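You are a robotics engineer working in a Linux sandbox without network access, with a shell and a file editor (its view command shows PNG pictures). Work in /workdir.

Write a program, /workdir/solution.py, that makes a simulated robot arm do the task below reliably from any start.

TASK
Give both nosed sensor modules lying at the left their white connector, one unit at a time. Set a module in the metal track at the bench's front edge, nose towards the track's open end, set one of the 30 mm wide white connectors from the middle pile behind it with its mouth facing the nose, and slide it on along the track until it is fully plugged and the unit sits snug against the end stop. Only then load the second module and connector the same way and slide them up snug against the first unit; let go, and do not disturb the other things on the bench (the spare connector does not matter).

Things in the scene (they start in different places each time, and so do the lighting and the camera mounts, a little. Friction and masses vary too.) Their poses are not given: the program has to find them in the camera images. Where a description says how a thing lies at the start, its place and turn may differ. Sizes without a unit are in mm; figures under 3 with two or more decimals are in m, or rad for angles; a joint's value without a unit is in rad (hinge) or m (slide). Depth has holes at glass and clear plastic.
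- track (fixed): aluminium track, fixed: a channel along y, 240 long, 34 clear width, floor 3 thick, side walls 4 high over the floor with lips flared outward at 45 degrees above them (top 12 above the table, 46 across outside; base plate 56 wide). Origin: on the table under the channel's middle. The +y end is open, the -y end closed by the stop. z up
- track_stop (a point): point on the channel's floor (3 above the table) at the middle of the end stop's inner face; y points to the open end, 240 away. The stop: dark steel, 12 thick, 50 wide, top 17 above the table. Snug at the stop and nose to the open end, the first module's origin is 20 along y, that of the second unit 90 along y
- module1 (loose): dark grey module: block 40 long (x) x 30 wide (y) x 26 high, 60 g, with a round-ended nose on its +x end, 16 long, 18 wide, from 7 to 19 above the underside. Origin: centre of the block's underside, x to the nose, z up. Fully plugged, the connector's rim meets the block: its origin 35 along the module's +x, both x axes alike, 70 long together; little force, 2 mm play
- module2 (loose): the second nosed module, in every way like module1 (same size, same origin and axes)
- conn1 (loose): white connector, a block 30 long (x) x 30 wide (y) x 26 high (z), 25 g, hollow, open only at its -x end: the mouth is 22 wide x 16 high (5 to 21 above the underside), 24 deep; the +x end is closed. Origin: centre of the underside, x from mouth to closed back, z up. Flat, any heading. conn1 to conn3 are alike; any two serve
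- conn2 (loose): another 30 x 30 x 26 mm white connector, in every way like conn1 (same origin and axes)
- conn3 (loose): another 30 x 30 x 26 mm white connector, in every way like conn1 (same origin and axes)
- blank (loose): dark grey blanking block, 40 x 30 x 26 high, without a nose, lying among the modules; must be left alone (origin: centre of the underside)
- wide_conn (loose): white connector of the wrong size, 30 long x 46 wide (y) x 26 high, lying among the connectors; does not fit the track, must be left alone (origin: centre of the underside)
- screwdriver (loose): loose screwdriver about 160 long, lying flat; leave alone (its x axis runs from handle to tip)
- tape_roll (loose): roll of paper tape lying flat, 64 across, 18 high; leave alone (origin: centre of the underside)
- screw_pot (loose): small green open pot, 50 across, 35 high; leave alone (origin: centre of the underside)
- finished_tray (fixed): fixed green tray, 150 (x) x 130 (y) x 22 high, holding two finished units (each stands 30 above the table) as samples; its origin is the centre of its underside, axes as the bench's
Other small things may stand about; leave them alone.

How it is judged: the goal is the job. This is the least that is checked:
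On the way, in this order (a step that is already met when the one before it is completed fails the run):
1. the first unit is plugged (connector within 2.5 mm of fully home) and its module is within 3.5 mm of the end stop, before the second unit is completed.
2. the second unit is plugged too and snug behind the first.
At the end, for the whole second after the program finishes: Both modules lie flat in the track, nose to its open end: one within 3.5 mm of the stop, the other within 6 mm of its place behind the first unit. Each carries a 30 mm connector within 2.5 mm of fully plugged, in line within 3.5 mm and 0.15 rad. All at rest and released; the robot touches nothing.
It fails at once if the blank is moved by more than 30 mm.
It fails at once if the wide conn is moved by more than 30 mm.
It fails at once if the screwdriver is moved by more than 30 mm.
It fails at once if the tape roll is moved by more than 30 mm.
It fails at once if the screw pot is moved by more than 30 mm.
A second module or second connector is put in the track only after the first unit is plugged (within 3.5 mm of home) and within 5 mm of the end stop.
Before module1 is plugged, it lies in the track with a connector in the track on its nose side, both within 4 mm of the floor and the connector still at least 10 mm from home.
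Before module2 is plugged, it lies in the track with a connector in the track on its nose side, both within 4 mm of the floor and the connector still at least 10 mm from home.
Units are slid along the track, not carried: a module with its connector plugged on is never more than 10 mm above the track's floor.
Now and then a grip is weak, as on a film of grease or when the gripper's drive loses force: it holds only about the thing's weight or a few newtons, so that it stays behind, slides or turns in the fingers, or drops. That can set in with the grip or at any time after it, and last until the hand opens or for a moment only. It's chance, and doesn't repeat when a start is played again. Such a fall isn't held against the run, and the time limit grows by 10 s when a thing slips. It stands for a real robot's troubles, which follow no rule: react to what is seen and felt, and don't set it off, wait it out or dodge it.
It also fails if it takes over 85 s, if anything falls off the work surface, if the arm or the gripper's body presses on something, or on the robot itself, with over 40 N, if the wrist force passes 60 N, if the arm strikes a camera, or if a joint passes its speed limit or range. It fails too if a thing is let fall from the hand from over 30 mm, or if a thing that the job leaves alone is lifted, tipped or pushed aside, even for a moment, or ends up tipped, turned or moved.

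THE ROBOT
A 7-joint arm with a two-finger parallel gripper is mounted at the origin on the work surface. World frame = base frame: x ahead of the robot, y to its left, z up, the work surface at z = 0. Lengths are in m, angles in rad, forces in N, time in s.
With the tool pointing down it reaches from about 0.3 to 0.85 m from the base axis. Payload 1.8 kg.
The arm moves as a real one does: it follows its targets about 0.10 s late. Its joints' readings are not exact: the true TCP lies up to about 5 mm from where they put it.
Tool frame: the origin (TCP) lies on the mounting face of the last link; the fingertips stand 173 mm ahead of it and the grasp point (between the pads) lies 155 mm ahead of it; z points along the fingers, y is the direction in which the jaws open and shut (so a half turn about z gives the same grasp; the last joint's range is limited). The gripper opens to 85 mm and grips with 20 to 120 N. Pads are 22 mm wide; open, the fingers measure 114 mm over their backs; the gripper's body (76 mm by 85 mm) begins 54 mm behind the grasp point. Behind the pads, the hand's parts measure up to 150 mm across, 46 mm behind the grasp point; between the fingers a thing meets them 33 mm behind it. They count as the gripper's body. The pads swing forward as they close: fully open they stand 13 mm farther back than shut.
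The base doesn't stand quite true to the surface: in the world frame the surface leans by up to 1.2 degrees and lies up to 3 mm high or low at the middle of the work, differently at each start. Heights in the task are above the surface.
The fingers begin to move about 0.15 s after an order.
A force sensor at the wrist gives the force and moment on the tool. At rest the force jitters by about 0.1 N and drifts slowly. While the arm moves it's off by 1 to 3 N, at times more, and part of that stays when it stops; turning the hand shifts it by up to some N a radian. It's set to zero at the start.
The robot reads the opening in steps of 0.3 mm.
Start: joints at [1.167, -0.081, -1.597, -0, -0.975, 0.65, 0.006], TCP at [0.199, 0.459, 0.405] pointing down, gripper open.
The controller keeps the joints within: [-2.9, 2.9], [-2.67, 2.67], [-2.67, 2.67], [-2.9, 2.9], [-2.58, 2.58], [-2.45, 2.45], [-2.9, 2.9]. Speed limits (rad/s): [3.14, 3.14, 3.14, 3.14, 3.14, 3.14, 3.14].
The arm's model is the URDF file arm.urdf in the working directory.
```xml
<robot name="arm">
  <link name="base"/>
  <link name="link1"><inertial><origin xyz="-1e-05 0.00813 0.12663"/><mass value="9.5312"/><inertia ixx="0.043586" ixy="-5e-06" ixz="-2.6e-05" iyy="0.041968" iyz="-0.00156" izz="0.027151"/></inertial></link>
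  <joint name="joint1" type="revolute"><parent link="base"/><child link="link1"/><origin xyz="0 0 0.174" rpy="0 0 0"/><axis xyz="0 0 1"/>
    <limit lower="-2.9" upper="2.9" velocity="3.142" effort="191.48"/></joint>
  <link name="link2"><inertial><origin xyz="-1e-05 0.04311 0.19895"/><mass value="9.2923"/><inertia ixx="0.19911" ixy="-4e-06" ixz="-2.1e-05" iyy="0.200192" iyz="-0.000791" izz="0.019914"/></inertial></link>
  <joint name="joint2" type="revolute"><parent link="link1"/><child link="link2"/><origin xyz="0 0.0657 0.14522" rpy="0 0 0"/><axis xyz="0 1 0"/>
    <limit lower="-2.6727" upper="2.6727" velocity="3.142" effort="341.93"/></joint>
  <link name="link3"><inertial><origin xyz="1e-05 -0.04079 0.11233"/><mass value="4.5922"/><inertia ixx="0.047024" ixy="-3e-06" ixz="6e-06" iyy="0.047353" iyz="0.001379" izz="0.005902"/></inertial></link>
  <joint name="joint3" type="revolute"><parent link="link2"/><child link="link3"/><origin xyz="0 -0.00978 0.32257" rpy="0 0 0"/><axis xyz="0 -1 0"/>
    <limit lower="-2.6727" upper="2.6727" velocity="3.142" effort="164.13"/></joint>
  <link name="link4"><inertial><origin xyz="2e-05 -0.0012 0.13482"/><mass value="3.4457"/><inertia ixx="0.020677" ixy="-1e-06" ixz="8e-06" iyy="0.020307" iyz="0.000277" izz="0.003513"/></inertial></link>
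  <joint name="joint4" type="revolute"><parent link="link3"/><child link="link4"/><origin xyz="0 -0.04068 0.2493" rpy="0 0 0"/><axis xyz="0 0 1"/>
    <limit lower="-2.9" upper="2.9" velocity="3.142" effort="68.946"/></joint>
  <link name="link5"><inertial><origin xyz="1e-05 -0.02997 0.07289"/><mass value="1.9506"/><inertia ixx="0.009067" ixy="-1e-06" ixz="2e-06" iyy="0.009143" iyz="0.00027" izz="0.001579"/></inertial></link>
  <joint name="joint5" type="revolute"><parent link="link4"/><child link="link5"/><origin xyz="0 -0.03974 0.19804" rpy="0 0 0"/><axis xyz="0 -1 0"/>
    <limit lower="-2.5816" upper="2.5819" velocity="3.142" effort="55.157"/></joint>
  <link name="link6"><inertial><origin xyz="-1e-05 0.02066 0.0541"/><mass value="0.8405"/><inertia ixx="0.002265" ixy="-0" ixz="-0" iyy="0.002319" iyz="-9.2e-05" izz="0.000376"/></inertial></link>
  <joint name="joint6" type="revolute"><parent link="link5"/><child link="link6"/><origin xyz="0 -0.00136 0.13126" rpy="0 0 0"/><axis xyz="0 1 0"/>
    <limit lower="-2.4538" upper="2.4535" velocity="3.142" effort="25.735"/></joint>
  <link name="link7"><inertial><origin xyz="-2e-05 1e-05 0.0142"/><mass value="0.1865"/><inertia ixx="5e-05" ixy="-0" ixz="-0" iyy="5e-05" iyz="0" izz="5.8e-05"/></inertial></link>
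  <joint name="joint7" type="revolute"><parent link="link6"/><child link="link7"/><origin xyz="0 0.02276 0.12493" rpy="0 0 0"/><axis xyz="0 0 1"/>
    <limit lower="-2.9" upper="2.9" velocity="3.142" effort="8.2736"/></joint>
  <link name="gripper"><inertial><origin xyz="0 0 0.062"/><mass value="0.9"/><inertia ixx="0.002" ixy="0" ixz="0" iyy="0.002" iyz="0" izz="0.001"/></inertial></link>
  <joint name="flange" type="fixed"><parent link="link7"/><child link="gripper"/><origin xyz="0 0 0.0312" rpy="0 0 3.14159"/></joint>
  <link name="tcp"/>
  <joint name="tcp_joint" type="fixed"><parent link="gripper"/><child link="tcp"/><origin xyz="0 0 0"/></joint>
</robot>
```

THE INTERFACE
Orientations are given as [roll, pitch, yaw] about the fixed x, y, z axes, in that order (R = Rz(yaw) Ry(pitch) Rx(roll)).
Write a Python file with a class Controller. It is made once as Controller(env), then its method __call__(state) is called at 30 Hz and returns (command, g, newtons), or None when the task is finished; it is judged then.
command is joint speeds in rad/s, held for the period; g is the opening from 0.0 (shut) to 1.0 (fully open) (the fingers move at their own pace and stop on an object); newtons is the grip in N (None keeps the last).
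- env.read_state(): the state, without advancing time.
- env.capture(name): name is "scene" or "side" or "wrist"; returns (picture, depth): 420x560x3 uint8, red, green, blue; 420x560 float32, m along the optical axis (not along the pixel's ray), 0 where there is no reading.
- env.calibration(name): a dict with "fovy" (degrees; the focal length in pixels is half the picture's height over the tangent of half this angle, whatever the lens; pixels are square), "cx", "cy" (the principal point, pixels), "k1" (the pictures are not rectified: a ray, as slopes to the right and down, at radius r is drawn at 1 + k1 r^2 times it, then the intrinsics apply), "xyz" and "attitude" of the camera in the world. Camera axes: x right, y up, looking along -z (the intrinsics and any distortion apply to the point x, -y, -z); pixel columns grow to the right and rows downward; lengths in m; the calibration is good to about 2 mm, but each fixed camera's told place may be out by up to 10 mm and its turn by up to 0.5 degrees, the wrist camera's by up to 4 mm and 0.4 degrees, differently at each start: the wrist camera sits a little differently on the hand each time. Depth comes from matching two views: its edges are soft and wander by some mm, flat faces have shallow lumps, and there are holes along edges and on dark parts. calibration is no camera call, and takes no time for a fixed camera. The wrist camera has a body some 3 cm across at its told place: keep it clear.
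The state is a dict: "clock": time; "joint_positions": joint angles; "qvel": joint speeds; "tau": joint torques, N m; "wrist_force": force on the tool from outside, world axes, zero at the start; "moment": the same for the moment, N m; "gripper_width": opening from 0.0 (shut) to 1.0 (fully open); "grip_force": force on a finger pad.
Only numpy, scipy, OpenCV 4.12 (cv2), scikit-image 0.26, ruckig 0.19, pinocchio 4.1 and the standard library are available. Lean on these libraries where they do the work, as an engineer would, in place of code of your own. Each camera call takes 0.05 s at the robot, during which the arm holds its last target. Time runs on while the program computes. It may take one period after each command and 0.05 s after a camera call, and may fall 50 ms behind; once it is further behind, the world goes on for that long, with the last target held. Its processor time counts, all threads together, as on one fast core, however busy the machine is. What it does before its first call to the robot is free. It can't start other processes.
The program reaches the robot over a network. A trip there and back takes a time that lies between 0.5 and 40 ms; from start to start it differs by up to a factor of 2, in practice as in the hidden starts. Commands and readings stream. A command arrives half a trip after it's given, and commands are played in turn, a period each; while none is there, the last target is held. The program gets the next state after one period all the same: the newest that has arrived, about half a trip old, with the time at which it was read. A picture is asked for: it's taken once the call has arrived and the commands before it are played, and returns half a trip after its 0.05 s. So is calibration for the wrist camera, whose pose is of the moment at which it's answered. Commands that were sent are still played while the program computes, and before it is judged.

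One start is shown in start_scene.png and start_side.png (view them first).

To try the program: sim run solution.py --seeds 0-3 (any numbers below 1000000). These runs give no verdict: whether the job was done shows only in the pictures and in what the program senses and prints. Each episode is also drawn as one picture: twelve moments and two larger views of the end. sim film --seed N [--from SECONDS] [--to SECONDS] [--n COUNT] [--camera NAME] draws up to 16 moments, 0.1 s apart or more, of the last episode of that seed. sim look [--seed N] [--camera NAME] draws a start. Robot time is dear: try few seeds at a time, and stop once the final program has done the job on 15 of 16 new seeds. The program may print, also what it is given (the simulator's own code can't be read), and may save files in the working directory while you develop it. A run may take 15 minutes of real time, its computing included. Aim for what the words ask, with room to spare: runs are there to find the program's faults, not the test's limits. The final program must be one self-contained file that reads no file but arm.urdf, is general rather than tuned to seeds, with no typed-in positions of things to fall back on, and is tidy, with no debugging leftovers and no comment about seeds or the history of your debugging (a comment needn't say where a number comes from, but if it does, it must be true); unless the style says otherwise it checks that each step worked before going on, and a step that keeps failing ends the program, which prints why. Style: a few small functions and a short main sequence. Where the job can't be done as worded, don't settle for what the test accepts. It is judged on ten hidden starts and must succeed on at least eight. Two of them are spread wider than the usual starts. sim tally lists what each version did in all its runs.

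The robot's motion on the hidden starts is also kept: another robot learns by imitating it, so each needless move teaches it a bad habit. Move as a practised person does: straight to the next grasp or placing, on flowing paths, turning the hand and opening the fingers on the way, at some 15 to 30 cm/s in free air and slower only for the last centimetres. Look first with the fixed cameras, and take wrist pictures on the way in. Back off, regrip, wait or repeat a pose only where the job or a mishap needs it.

View /workdir/start_scene.png

View /workdir/start_side.png

```bash
cd /workdir; ls -la; sim --help; sim run --help; sim look --help; sim film --help; nproc; python -V; python -c "import matplotlib"
```

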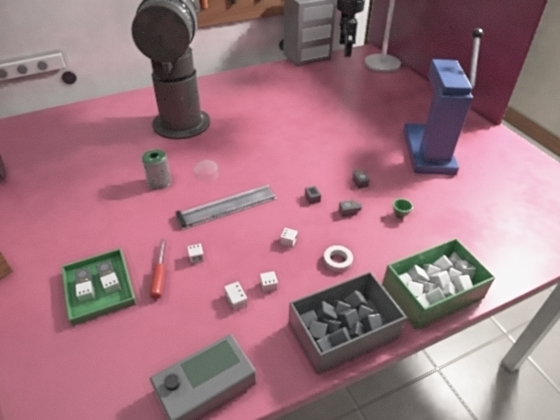

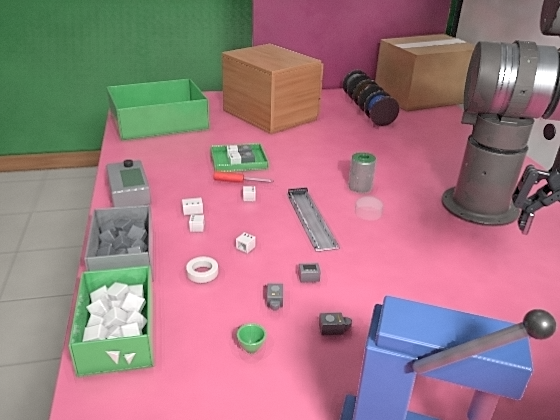

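```text
total 640
drwxr-xr-x  3 agent agent   4096 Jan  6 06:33 .
drwxr-xr-x 23 root  root    4096 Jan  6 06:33 ..
-rw-r--r--  1 agent agent   3490 Jan  1  1970 arm.urdf
drwxr-xr-x  2 agent agent   4096 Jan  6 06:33 pics
-rw-r--r--  1 agent agent 311829 Jan  1  1970 start_scene.png
-rw-r--r--  1 agent agent 323272 Jan  1  1970 start_side.png
usage: sim [-h] {run,look,film,tally} ...

positional arguments:
  {run,look,film,tally}

options:
  -h, --help            show this help message and exit
usage: sim run [-h] [--seeds SEEDS] [--film] program

positional arguments:
  program

options:
  -h, --help     show this help message and exit
  --seeds SEEDS
  --film
usage: sim look [-h] [--seed SEED] [--camera CAMERA]

options:
  -h, --help       show this help message and exit
  --seed SEED
  --camera CAMERA
usage: sim film [-h] [--seed SEED] [--from START] [--to STOP] [--n N]
                [--camera CAMERA]

options:
  -h, --help       show this help message and exit
  --seed SEED
  --from START
  --to STOP
  --n N
  --camera CAMERA
4
Python 3.13.15
Traceback (most recent call last):
  File "<string>", line 1, in <module>
    import matplotlib
ModuleNotFoundError: No module named 'matplotlib'
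```

```bash
cd /workdir; mkdir -p dev data; cat > dev/grab.py <<'E'
import numpy as np, pickle, time, os
class Controller:
    def __init__(s, env):
        s.env=env; d={}
        for n in ("scene","side","wrist"):
            d[n]=(env.capture(n), env.calibration(n))
            print(n,d[n][1])
        d['state']=env.read_state(); print(d['state'])
        k=len(os.listdir('data'))
        pickle.dump(d,open(f'data/g{k}.pkl','wb'))
    def __call__(s,st): return None
E
time sim run dev/grab.py --seeds 0-5; ls data pics; sim tally
```

```text
seed 0: ran (1.45 s)
  peaks (forces smoothed over 0.04 s; joint_speed as a share of its limit): {'wrist_N': 0.13, 'joint_speed': 0.0}
  printed:
    scene {'fovy': 51.31603681092706, 'cx': 270.46379426981844, 'cy': 214.27899120888796, 'k1': -0.06495507449724244, 'xyz': array([ 1.21472133, -0.25589918,  0.76255523]), 'attitude': array([ 0.80763743, -0.01546864,  1.1558059 ])}
    side {'fovy': 43.984215855008365, 'cx': 270.49763819627935, 'cy': 216.08721156708424, 'k1': 0.023529292132516356, 'xyz': array([0.74632077, 0.99733049, 0.63516796]), 'attitude': array([ 1.01805258, -0.02388837,  2.94555324])}
    wrist {'fovy': 71.78631479111951, 'cx': 279.61612628846376, 'cy': 214.713694974108, 'k1': -0.021292302380477773, 'xyz': array([0.22950955, 0.52823099, 0.3695849 ]), 'attitude': array([-0.30488101,  0.00262216, -0.40919891])}
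    {'clock': 0.15, 'joint_positions': array([ 1.16720333e+00, -7.55419699e-02, -1.59715663e+00,  1.34745411e-03,
           -9.77319852e-01,  6.50367112e-01,  6.19493685e-03]), 'qvel': array([ 0.00021201, -0.00038288, -0.00059786, -0.00021702,  0.00051843,
            0.00039882, -0.00058038]), 'tau': array([-2.31075200e-02, -3.45623133e+01,  4.69076040e+01, -1.73727878e+00,
            2.18833832e+00,  5.39563814e-02, -6.09129362e-03]), 'wrist_force': array([-0.01667395,  0.07940636, -0.09235762]), 'moment': array([-7.93047744e-03, -5.16065135e-05,  2.72355471e-03]), 'grip_force': 0.0, 'gripper_width': 1.0008196721311475}
seed 1: ran (1.46 s)
  peaks (forces smoothed over 0.04 s; joint_speed as a share of its limit): {'wrist_N': 0.82, 'joint_speed': 0.01}
  printed:
    scene {'fovy': 51.31603681092706, 'cx': 270.46379426981844, 'cy': 214.27899120888796, 'k1': -0.06495507449724244, 'xyz': array([ 1.23081607, -0.2668526 ,  0.7100948 ]), 'attitude': array([ 0.8467364 , -0.00129075,  1.12594578])}
    side {'fovy': 43.984215855008365, 'cx': 270.49763819627935, 'cy': 216.08721156708424, 'k1': 0.023529292132516356, 'xyz': array([0.75629312, 1.01895259, 0.63214653]), 'attitude': array([1.02692350e+00, 1.70981119e-03, 2.91733007e+00])}
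    wrist {'fovy': 71.78631479111951, 'cx': 279.61612628846376, 'cy': 214.713694974108, 'k1': -0.021292302380477773, 'xyz': array([0.22821103, 0.52547136, 0.36321601]), 'attitude': array([-0.31521786,  0.00253394, -0.40902234])}
    {'clock': 0.1583, 'joint_positions': array([ 1.16740671e+00, -7.61484594e-02, -1.60851056e+00,  1.31899139e-03,
           -9.77068966e-01,  6.50324485e-01,  6.19479745e-03]), 'qvel': array([ 0.00234333,  0.00655192, -0.00971265,  0.00223114, -0.00314463,
            0.00314045, -0.00158974]), 'tau': array([-5.92459841e-01, -3.33667920e+01,  3.69667118e+01, -1.80251307e+00,
            2.18647549e+00,  2.81493681e-02,  8.00418641e-05]), 'wrist_force': array([-0.01611477,  0.75800248,  0.94508788]), 'moment': array([ 0.02509668, -0.01011055, -0.00244481]), 'grip_force': 0.0, 'gripper_width': 1.0008196721311475}
seed 2: ran (1.46 s)
  peaks (forces smoothed over 0.04 s; joint_speed as a share of its limit): {'wrist_N': 0.81, 'joint_speed': 0.01}
  printed:
    scene {'fovy': 51.31603681092706, 'cx': 270.46379426981844, 'cy': 214.27899120888796, 'k1': -0.06495507449724244, 'xyz': array([ 1.22985121, -0.24833747,  0.74304789]), 'attitude': array([ 8.07116533e-01, -5.99541427e-04,  1.16517552e+00])}
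    side {'fovy': 43.984215855008365, 'cx': 270.49763819627935, 'cy': 216.08721156708424, 'k1': 0.023529292132516356, 'xyz': array([0.74082766, 1.01541096, 0.67293272]), 'attitude': array([ 9.93343402e-01, -1.23312823e-03,  2.95931312e+00])}
    wrist {'fovy': 71.78631479111951, 'cx': 279.61612628846376, 'cy': 214.713694974108, 'k1': -0.021292302380477773, 'xyz': array([0.22833099, 0.52548372, 0.36315257]), 'attitude': array([-0.31515114,  0.0024827 , -0.40919739])}
    {'clock': 0.1583, 'joint_positions': array([ 1.16720973e+00, -7.59466950e-02, -1.60850165e+00,  1.23803069e-03,
           -9.77051069e-01,  6.50142011e-01,  6.21797719e-03]), 'qvel': array([ 0.00075585,  0.00539111, -0.00983527,  0.0021526 , -0.00394065,
            0.00353101,  0.0004094 ]), 'tau': array([ 7.81339244e-02, -3.44186237e+01,  3.68651233e+01, -1.74339490e+00,
            2.06034760e+00,  2.23278847e-02, -1.40455997e-02]), 'wrist_force': array([-0.23014701,  0.40412276,  0.599247  ]), 'moment': array([ 0.02904651, -0.00022984, -0.0004582 ]), 'grip_force': 0.0, 'gripper_width': 1.0008196721311475}
seed 3: ran (1.46 s)
  peaks (forces smoothed over 0.04 s; joint_speed as a share of its limit): {'wrist_N': 0.82, 'joint_speed': 0.01}
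  printed:
    scene {'fovy': 51.31603681092706, 'cx': 270.46379426981844, 'cy': 214.27899120888796, 'k1': -0.06495507449724244, 'xyz': array([ 1.21808282, -0.25687346,  0.75651247]), 'attitude': array([ 0.7877758 , -0.00712593,  1.15849617])}
    side {'fovy': 43.984215855008365, 'cx': 270.49763819627935, 'cy': 216.08721156708424, 'k1': 0.023529292132516356, 'xyz': array([0.7130963 , 1.02841869, 0.63159334]), 'attitude': array([1.0486484 , 0.01290807, 2.94576206])}
    wrist {'fovy': 71.78631479111951, 'cx': 279.61612628846376, 'cy': 214.713694974108, 'k1': -0.021292302380477773, 'xyz': array([0.22844307, 0.52543447, 0.36315951]), 'attitude': array([-0.31515545,  0.00240403, -0.4093594 ])}
    {'clock': 0.1583, 'joint_positions': array([ 1.16706767e+00, -7.59613970e-02, -1.60847423e+00,  1.22281390e-03,
           -9.77069018e-01,  6.50190704e-01,  6.26892819e-03]), 'qvel': array([ 0.0008702 ,  0.00619971, -0.01015429,  0.00167734, -0.00211954,
            0.00171736, -0.00049005]), 'tau': array([ 6.44444740e-01, -3.44048498e+01,  3.68754231e+01, -1.63068332e+00,
            2.08166300e+00,  9.82648511e-02,  2.85088534e-03]), 'wrist_force': array([-0.2001688 ,  0.54295366,  0.58513204]), 'moment': array([ 0.02191818,  0.00118511, -0.00682463]), 'grip_force': 0.0, 'gripper_width': 1.0008196721311475}
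seed 4: ran (1.46 s)
  peaks (forces smoothed over 0.04 s; joint_speed as a share of its limit): {'wrist_N': 0.79, 'joint_speed': 0.01}
  printed:
    scene {'fovy': 51.31603681092706, 'cx': 270.46379426981844, 'cy': 214.27899120888796, 'k1': -0.06495507449724244, 'xyz': array([ 1.23894113, -0.22603522,  0.74571363]), 'attitude': array([0.84207543, 0.01711576, 1.16208917])}
    side {'fovy': 43.984215855008365, 'cx': 270.49763819627935, 'cy': 216.08721156708424, 'k1': 0.023529292132516356, 'xyz': array([0.76888522, 0.99203455, 0.64856053]), 'attitude': array([ 1.02185284, -0.01968324,  2.8995323 ])}
    wrist {'fovy': 71.78631479111951, 'cx': 279.61612628846376, 'cy': 214.713694974108, 'k1': -0.021292302380477773, 'xyz': array([0.22824377, 0.52545607, 0.36321677]), 'attitude': array([-0.31522313,  0.00251082, -0.4090702 ])}
    {'clock': 0.1583, 'joint_positions': array([ 1.16734756e+00, -7.61577291e-02, -1.60853883e+00,  1.29244742e-03,
           -9.77087497e-01,  6.50295927e-01,  6.19995120e-03]), 'qvel': array([ 0.00177364,  0.00644308, -0.00869457,  0.00270622, -0.00461516,
            0.00224825,  0.00051801]), 'tau': array([-4.12502627e-01, -3.33458860e+01,  3.70053425e+01, -1.78264408e+00,
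            2.20799284e+00,  3.09332033e-02,  3.39524292e-02]), 'wrist_force': array([ 0.30180436, -0.10796295,  0.79781876]), 'moment': array([ 0.02409002, -0.01530638,  0.00897816]), 'grip_force': 0.0, 'gripper_width': 1.0008196721311475}
seed 5: ran (1.46 s)
  peaks (forces smoothed over 0.04 s; joint_speed as a share of its limit): {'wrist_N': 0.81, 'joint_speed': 0.01}
  printed:
    scene {'fovy': 51.31603681092706, 'cx': 270.46379426981844, 'cy': 214.27899120888796, 'k1': -0.06495507449724244, 'xyz': array([ 1.2229624 , -0.26985946,  0.74113277]), 'attitude': array([ 0.81818487, -0.02797969,  1.15653765])}
    side {'fovy': 43.984215855008365, 'cx': 270.49763819627935, 'cy': 216.08721156708424, 'k1': 0.023529292132516356, 'xyz': array([0.72685432, 1.00334638, 0.66006318]), 'attitude': array([1.01602756, 0.01877294, 2.93052352])}
    wrist {'fovy': 71.78631479111951, 'cx': 279.61612628846376, 'cy': 214.713694974108, 'k1': -0.021292302380477773, 'xyz': array([0.22831555, 0.52551734, 0.3631578 ]), 'attitude': array([-0.3150754 ,  0.00250416, -0.40915768])}
    {'clock': 0.1583, 'joint_positions': array([ 1.16723315e+00, -7.59406100e-02, -1.60851256e+00,  1.28242384e-03,
           -9.76943979e-01,  6.50134640e-01,  6.20221336e-03]), 'qvel': array([ 0.00015749,  0.00471024, -0.00987202,  0.00231651, -0.00398415,
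            0.00269294, -0.00035845]), 'tau': array([ -0.08100929, -34.51090283,  36.84705868,  -1.81189935,
             2.07900847,   0.10233301,  -0.03713341]), 'wrist_force': array([0.17878394, 0.30527394, 0.53703676]), 'moment': array([ 0.01131621, -0.01076966,  0.00159674]), 'grip_force': 0.0, 'gripper_width': 1.0008196721311475}
6 run
data:
g0.pkl
g1.pkl
g2.pkl
g3.pkl
g4.pkl
g5.pkl

pics:
version 1, dev/grab.py: 6 runs, on seeds 0-5; peak wrist force 1 N, highest fall 0 mm, largest shift of a thing to be left alone 0 mm
The program as it stands hasn't run.

real	0m16.301s
user	0m0.050s
sys	0m0.005s
```

```bash
cd /workdir; cat > dev/lib.py <<'E'
import numpy as np, cv2, pickle
from scipy.spatial.transform import Rotation as Rot
def cloud(depth,c):
    h,w=depth.shape; f=h/2/np.tan(np.radians(c['fovy'])/2)
    u,v=np.meshgrid(np.arange(w),np.arange(h))
    d=np.stack([(u-c['cx'])/f,(v-c['cy'])/f],-1); r=d.copy()
    for _ in range(5): r=d/(1+c['k1']*(r**2).sum(-1,keepdims=True))
    ray=np.stack([r[...,0],-r[...,1],-np.ones((h,w))],-1)@Rot.from_euler('xyz',c['attitude']).as_matrix().T
    return c['xyz']+ray*depth[...,None]
def plane(P,ok):
    m=ok&(abs(P[...,2])<.03)&(P[...,0]>.2)&(P[...,0]<.85)&(abs(P[...,1])<.5)
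    p=P[m]; A=np.c_[p[:,:2],np.ones(len(p))]; k=np.ones(len(p),bool)
    for t in (.015,.008,.004,.003,.003):
        co=np.linalg.lstsq(A[k],p[k,2],rcond=None)[0]; e=p[:,2]-A@co; k=abs(e)<t
    return co,e[k].std()
E
cat > dev/v1.py <<'E'
from lib import *
import sys
rows=[]
for k in range(6):
    d=pickle.load(open(f'data/g{k}.pkl','rb'))
    rows.append(np.hstack([d[n][0][0] for n in('scene','side')]))
    for n in ('scene','side'):
        (im,dp),c=d[n]; P=cloud(dp,c); print(k,n,plane(P,dp>0))
cv2.imwrite('pics/a.png',np.vstack([np.hstack(rows[i:i+2]) for i in (0,2,4)])[...,::-1])
d=pickle.load(open(f'data/g0.pkl','rb'));rows=[]
for n in ('scene','side','wrist'):
    (im,dp),c=d[n]; P=cloud(dp,c); co,_=plane(P,dp>0)
    H=P[...,2]-P[...,0]*co[0]-P[...,1]*co[1]-co[2]
    hm=cv2.applyColorMap(np.clip((H+.005)/.04*255,0,255).astype('u1'),cv2.COLORMAP_JET); hm[dp==0]=0
    rows.append(np.hstack([im[...,::-1],hm]))
cv2.imwrite('pics/b.png',cv2.resize(np.vstack(rows),None,fx=1.5,fy=1.5))
E
python dev/v1.py
```

View /workdir/pics/a.png

View /workdir/pics/b.png

```text
0 scene (array([-0.00672705,  0.01677531,  0.01695287]), np.float64(0.0014627981931475242))
0 side (array([-0.00806016,  0.01572546, -0.00089554]), np.float64(0.001448199625322718))
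1 scene (array([ 0.0039326 ,  0.02225177, -0.0031871 ]), np.float64(0.0014636523739508516))
1 side (array([ 0.01037052,  0.01842108, -0.01657705]), np.float64(0.0014983489754385572))
2 scene (array([ 0.021737  ,  0.00252605, -0.01986085]), np.float64(0.0014659086567942869))
2 side (array([ 0.02242066, -0.00121772, -0.01121281]), np.float64(0.00145733180204894))
3 scene (array([-0.01497859,  0.00261022,  0.00357074]), np.float64(0.001448453414386827))
3 side (array([-0.01923699, -0.00271614,  0.00742124]), np.float64(0.0014514969365613556))
4 scene (array([-0.00459862,  0.01346261,  0.00412355]), np.float64(0.0014608839637083538))
4 side (array([ 0.00176498,  0.02257352, -0.00639435]), np.float64(0.0014710865667802021))
5 scene (array([-0.01604871, -0.00287045,  0.01849997]), np.float64(0.001469848453534482))
5 side (array([-0.01497419,  0.00177767,  0.00262937]), np.float64(0.001466992813025034))
```

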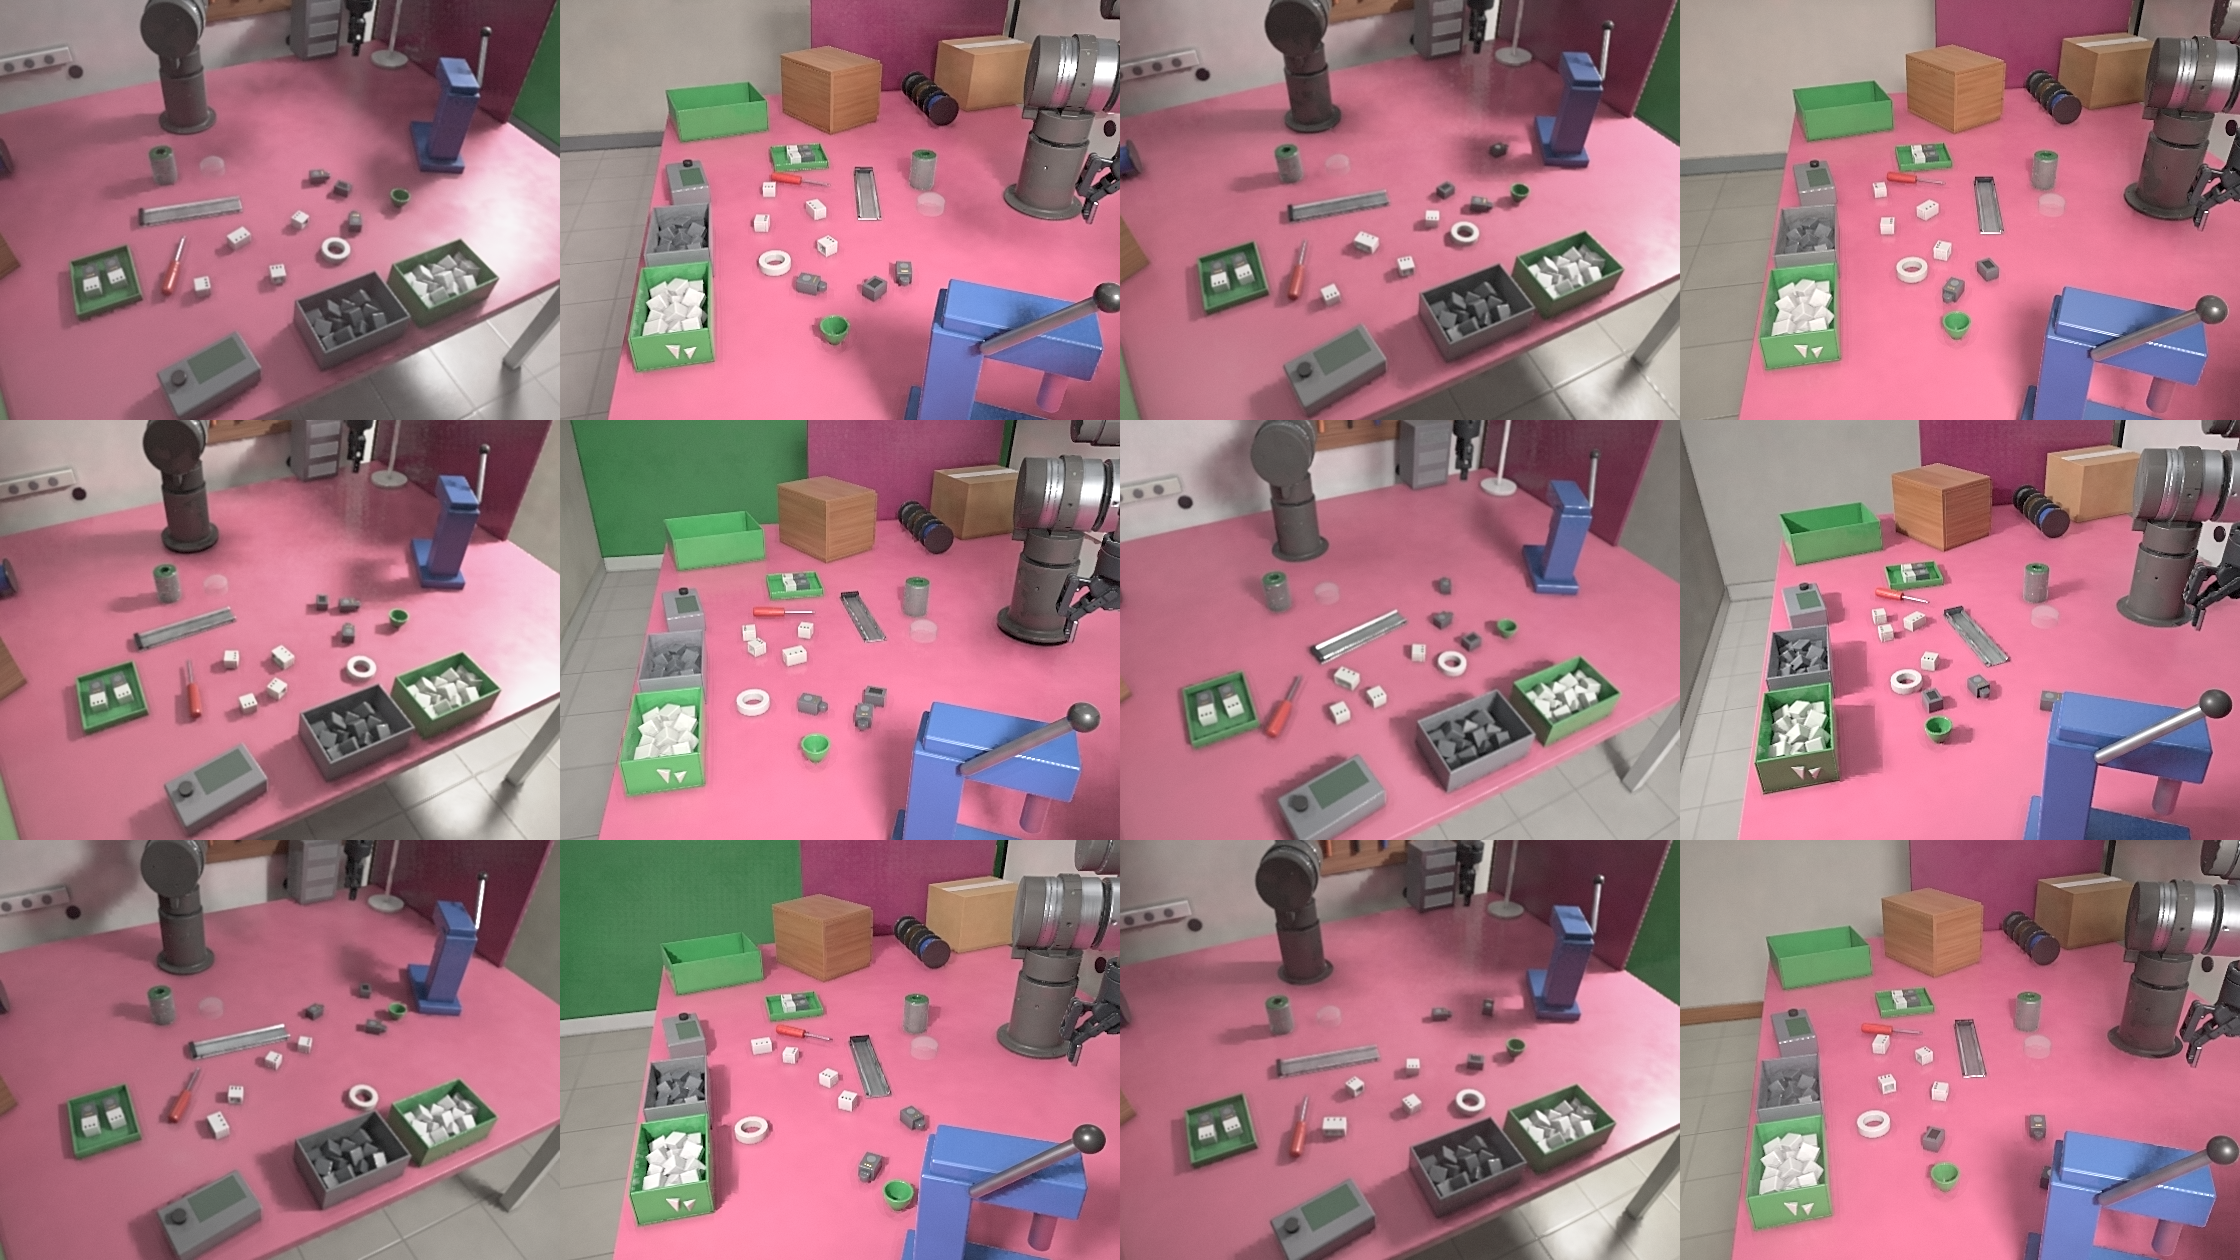

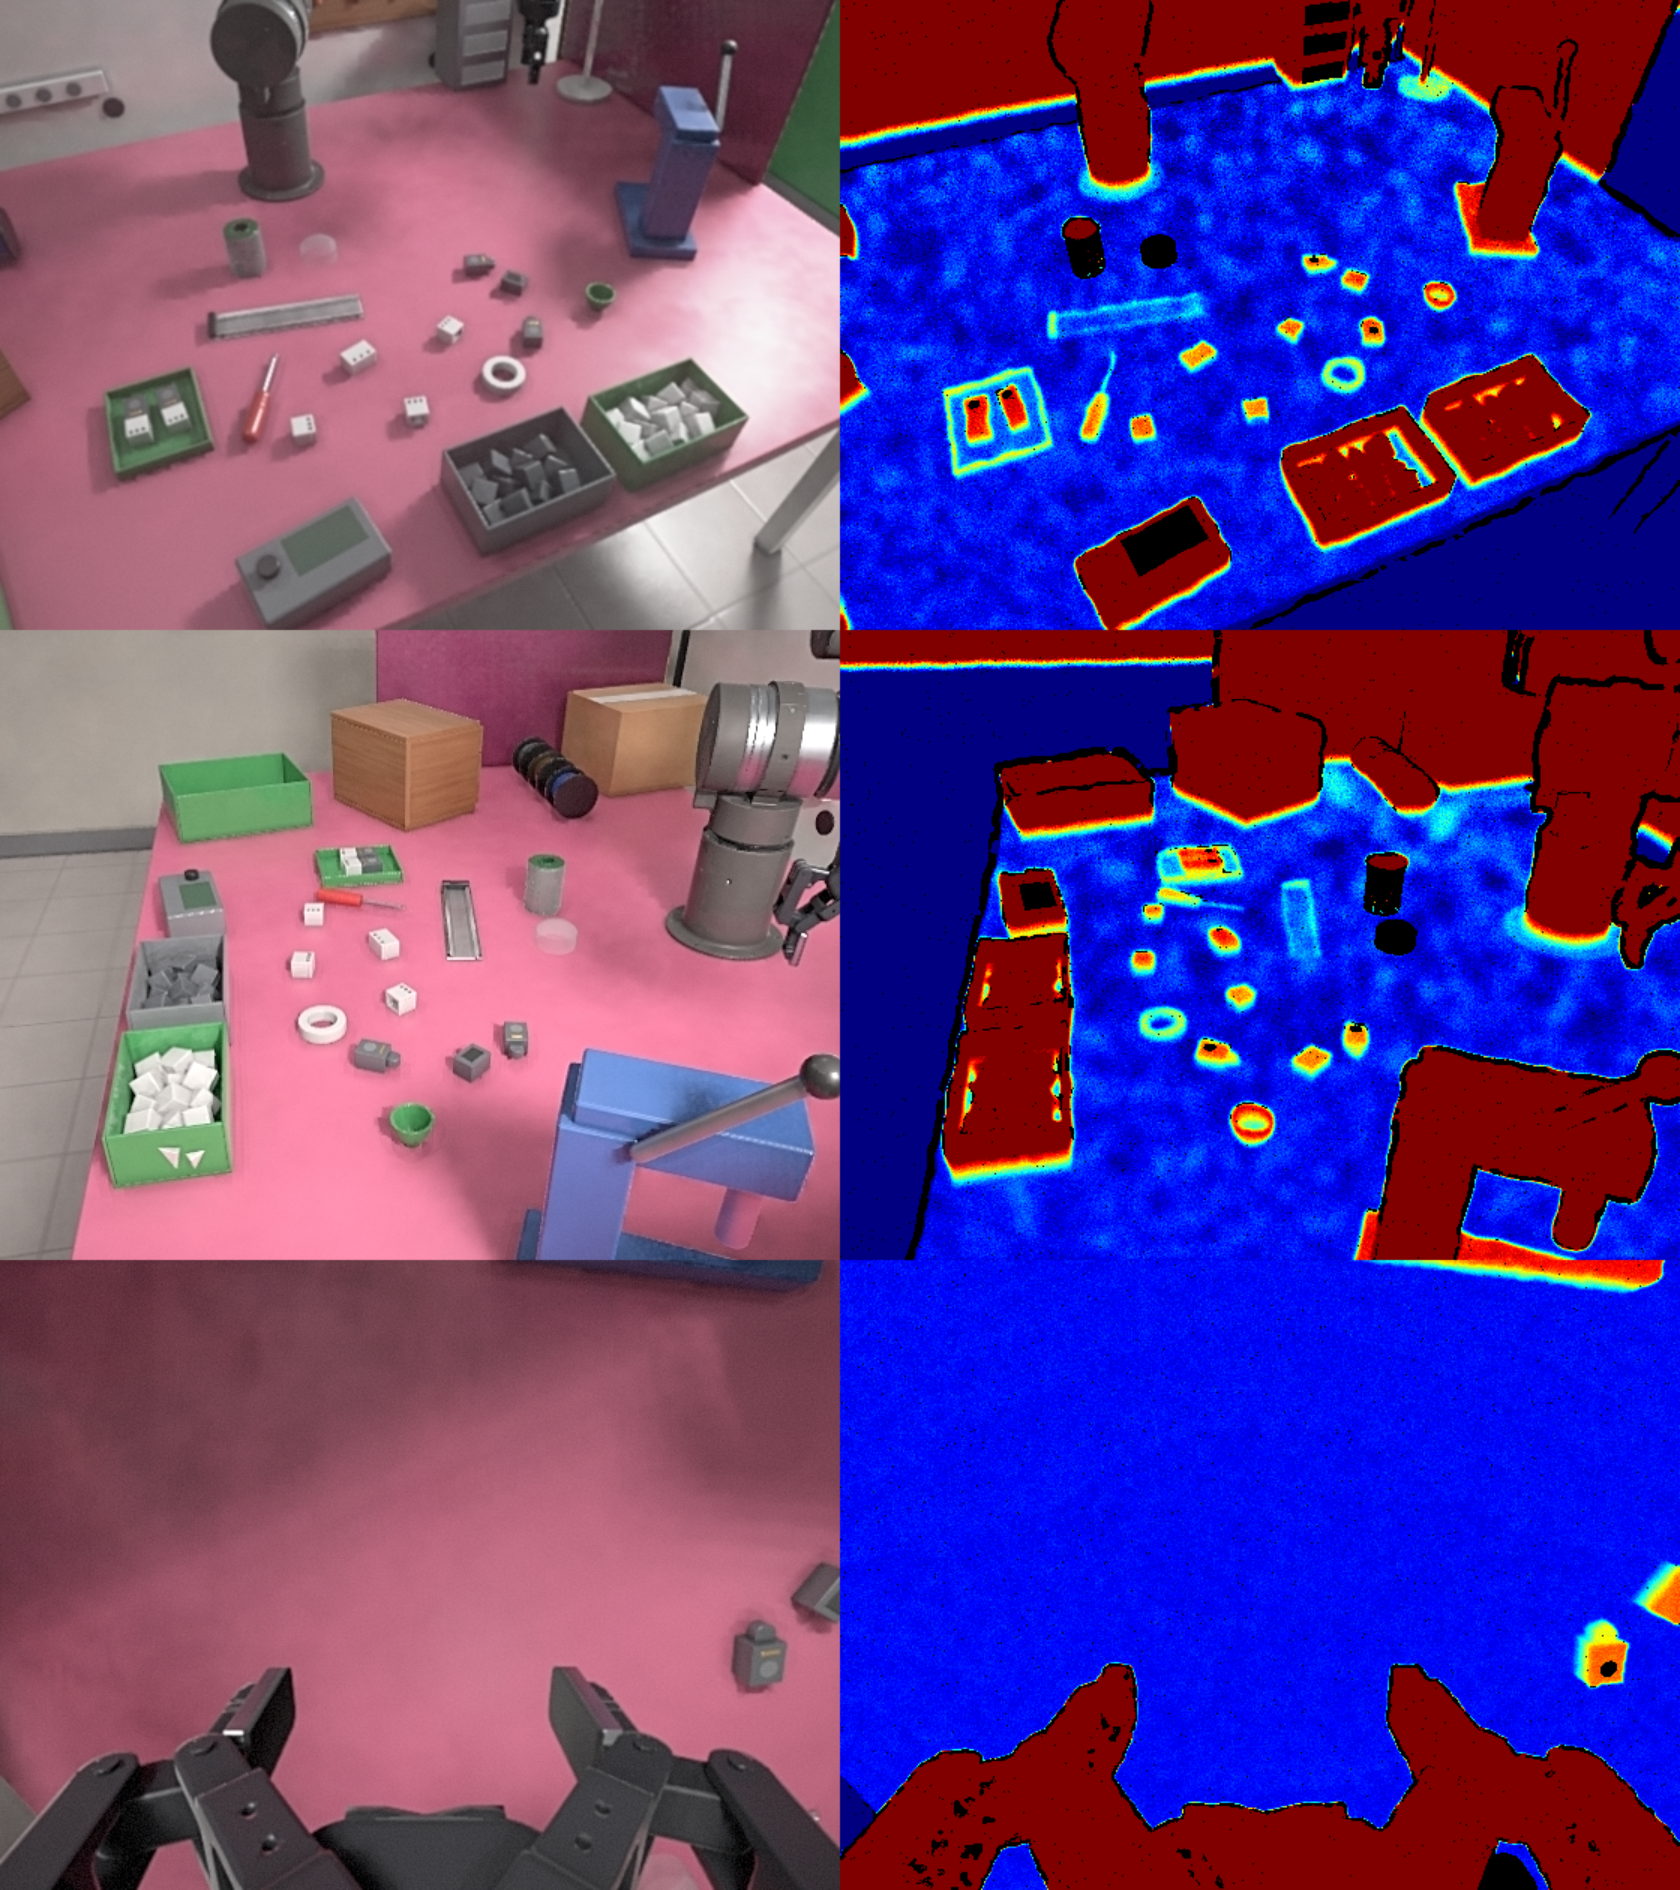

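```bash
cd /workdir; cat > dev/v2.py <<'E'
from lib import *
rows=[]
for k in range(6):
    d=pickle.load(open(f'data/g{k}.pkl','rb'));row=[]
    for n in ('scene','side'):
        (im,dp),c=d[n]; P=cloud(dp,c); co,_=plane(P,dp>0)
        X,Y=np.meshgrid(np.arange(.2,.8,.001),np.arange(.6,-.4,-.001))
        W=np.stack([X,Y,X*co[0]+Y*co[1]+co[2]+.026],-1)
        p=(W-c['xyz'])@Rot.from_euler('xyz',c['attitude']).as_matrix(); s=np.stack([p[...,0],-p[...,1]],-1)/-p[...,2:]
        s=s*(1+c['k1']*(s**2).sum(-1,keepdims=True))*210/np.tan(np.radians(c['fovy'])/2)+[c['cx'],c['cy']]
        row.append(cv2.remap(im,s.astype('f4'),None,cv2.INTER_CUBIC))
    rows.append(np.hstack(row))
cv2.imwrite('pics/a.png',np.vstack([np.hstack(rows[i:i+2]) for i in (0,2)])[...,::-1])
E
python dev/v2.py
cat > dev/survey.py <<'E'
import numpy as np, pickle, time, os, pinocchio as pin
from scipy.spatial.transform import Rotation as Rot
M=pin.buildModelFromUrdf('arm.urdf');D=M.createData();F=M.getFrameId('tcp')
def fk(q):
    pin.framesForwardKinematics(M,D,q); return D.oMf[F].copy()
def ik(q,p,yaw):
    R=Rot.from_euler('xyz',[np.pi,0,yaw]).as_matrix(); w=np.array([0,0,0,0,1,1.5,0])
    for _ in range(4):
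        T=fk(q); J=pin.computeFrameJacobian(M,D,q,F,pin.LOCAL_WORLD_ALIGNED)
        e=np.r_[p-T.translation,pin.log3(R@T.rotation.T),-w@q]
        q=q+np.linalg.solve(np.vstack([J,w]),e)
    return q
class Controller:
    def __init__(s, env):
        s.env=env; s.log=[]; s.pics=[]; s.g=1.; s.gen=s.run()
    def __call__(s,st):
        s.st=st
        return next(s.gen,None)
    def go(s,goal,T,snap=None):
        a=s.x.copy(); n=int(T*30)
        for i in range(1,n+1):
            u=i/n; s.x=a+(np.array(goal)-a)*(10*u**3-15*u**4+6*u**5)
            q=ik(s.q,s.x[:3],s.x[3]); v=(q-s.q)*30; s.q=q
            s.log.append((s.st,q)); yield v,s.g,40
            if i==snap: s.snap()
    def snap(s):
        a=s.env.read_state(); p=s.env.capture('wrist'); b=s.env.read_state(); c=s.env.calibration('wrist'); e=s.env.read_state()
        print(a['clock'],b['clock'],e['clock'])
        s.pics.append((p,c,a,b,e))
    def run(s):
        fixed={n:(s.env.capture(n),s.env.calibration(n)) for n in('scene','side')}
        s.q=s.env.read_state()['joint_positions'].copy(); print(s.q); T=fk(s.q); y=np.arctan2(T.rotation[1,0],T.rotation[0,0]); print(T,y)
        s.x=np.r_[T.translation,y]; s.snap()
        yield from s.go(s.x,.5); s.snap()
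        for p,g in (([.48,.30,.29,0],.55),([.6,.03,.28,0],.55),([.42,-.06,.27,1.57],.35),([.42,-.06,.27,0],0),([.42,-.06,.27,-1.57],1)):
            p=np.array(p); p[3]+=y-1.167; s.g=g
            yield from s.go(p+[0,0,.05,0],1.6)
            yield from s.go(p,.6,snap=9)
            yield from s.go(s.x,.7); s.snap()
        pickle.dump(dict(fixed=fixed,log=s.log,pics=s.pics),open(f'data/s{len([f for f in os.listdir("data") if f[0]=="s"])}.pkl','wb'))
E
time sim run dev/survey.py --seeds 0-1
```

View /workdir/pics/a.png

```text
seed 0: ran (17.02 s)
  peaks (forces smoothed over 0.04 s; joint_speed as a share of its limit): {'wrist_N': 2.37, 'joint_speed': 0.65}
  printed:
    [ 1.16722645e+00 -7.55232004e-02 -1.59722134e+00  1.35819463e-03
     -9.77352182e-01  6.50399938e-01  6.15882048e-03]
      R =
       0.398275    0.917256 -0.00433276
       0.917232   -0.398296 -0.00669383
    -0.00786567 -0.00130816   -0.999968
      p =  0.19883 0.458657 0.401592
     1.1611474128627843
    0.1 0.15 0.15
    0.65 0.7083 0.7083
    2.6083 2.6583 2.6583
    3.6583 3.7083 3.7083
    5.6083 5.6583 5.6583
    6.6583 6.7083 6.7083
    8.6083 8.6667 8.6667
    9.6667 9.7167 9.7167
    11.6167 11.6667 11.6667
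    12.6667 12.7167 12.7167
    14.6167 14.6667 14.675
    15.675 15.725 15.725
seed 1: ran (17.11 s, 0.07 s of it while the program computed)
  peaks (forces smoothed over 0.04 s; joint_speed as a share of its limit): {'wrist_N': 2.4, 'joint_speed': 0.65}
  printed:
    [ 1.16735175e+00 -7.56664916e-02 -1.60921014e+00  1.39640133e-03
     -9.77315468e-01  6.50480373e-01  6.20509096e-03]
      R =
       0.398136    0.917282  -0.0090341
       0.917114   -0.398236   -0.017613
     -0.0197538 -0.00127294   -0.999804
      p = 0.197617    0.456 0.395398
     1.1612276788863158
    0.1 0.1583 0.1583
    0.6583 0.7083 0.7083
    2.6083 2.6583 2.6583
    3.6583 3.7167 3.7167
    5.6167 5.6667 5.6667
    6.6667 6.7167 6.725
    8.625 8.675 8.675
    9.675 9.725 9.725
    11.625 11.675 11.6833
    12.6833 12.7333 12.7333
    14.6333 14.6833 14.6833
    15.6833 15.7417 15.7417
seed 0 drawn, picture: /workdir/pics/film_8_0.png
seed 1 drawn, picture: /workdir/pics/film_8_1.png
2 run

real	0m31.719s
user	0m0.051s
sys	0m0.004s
```

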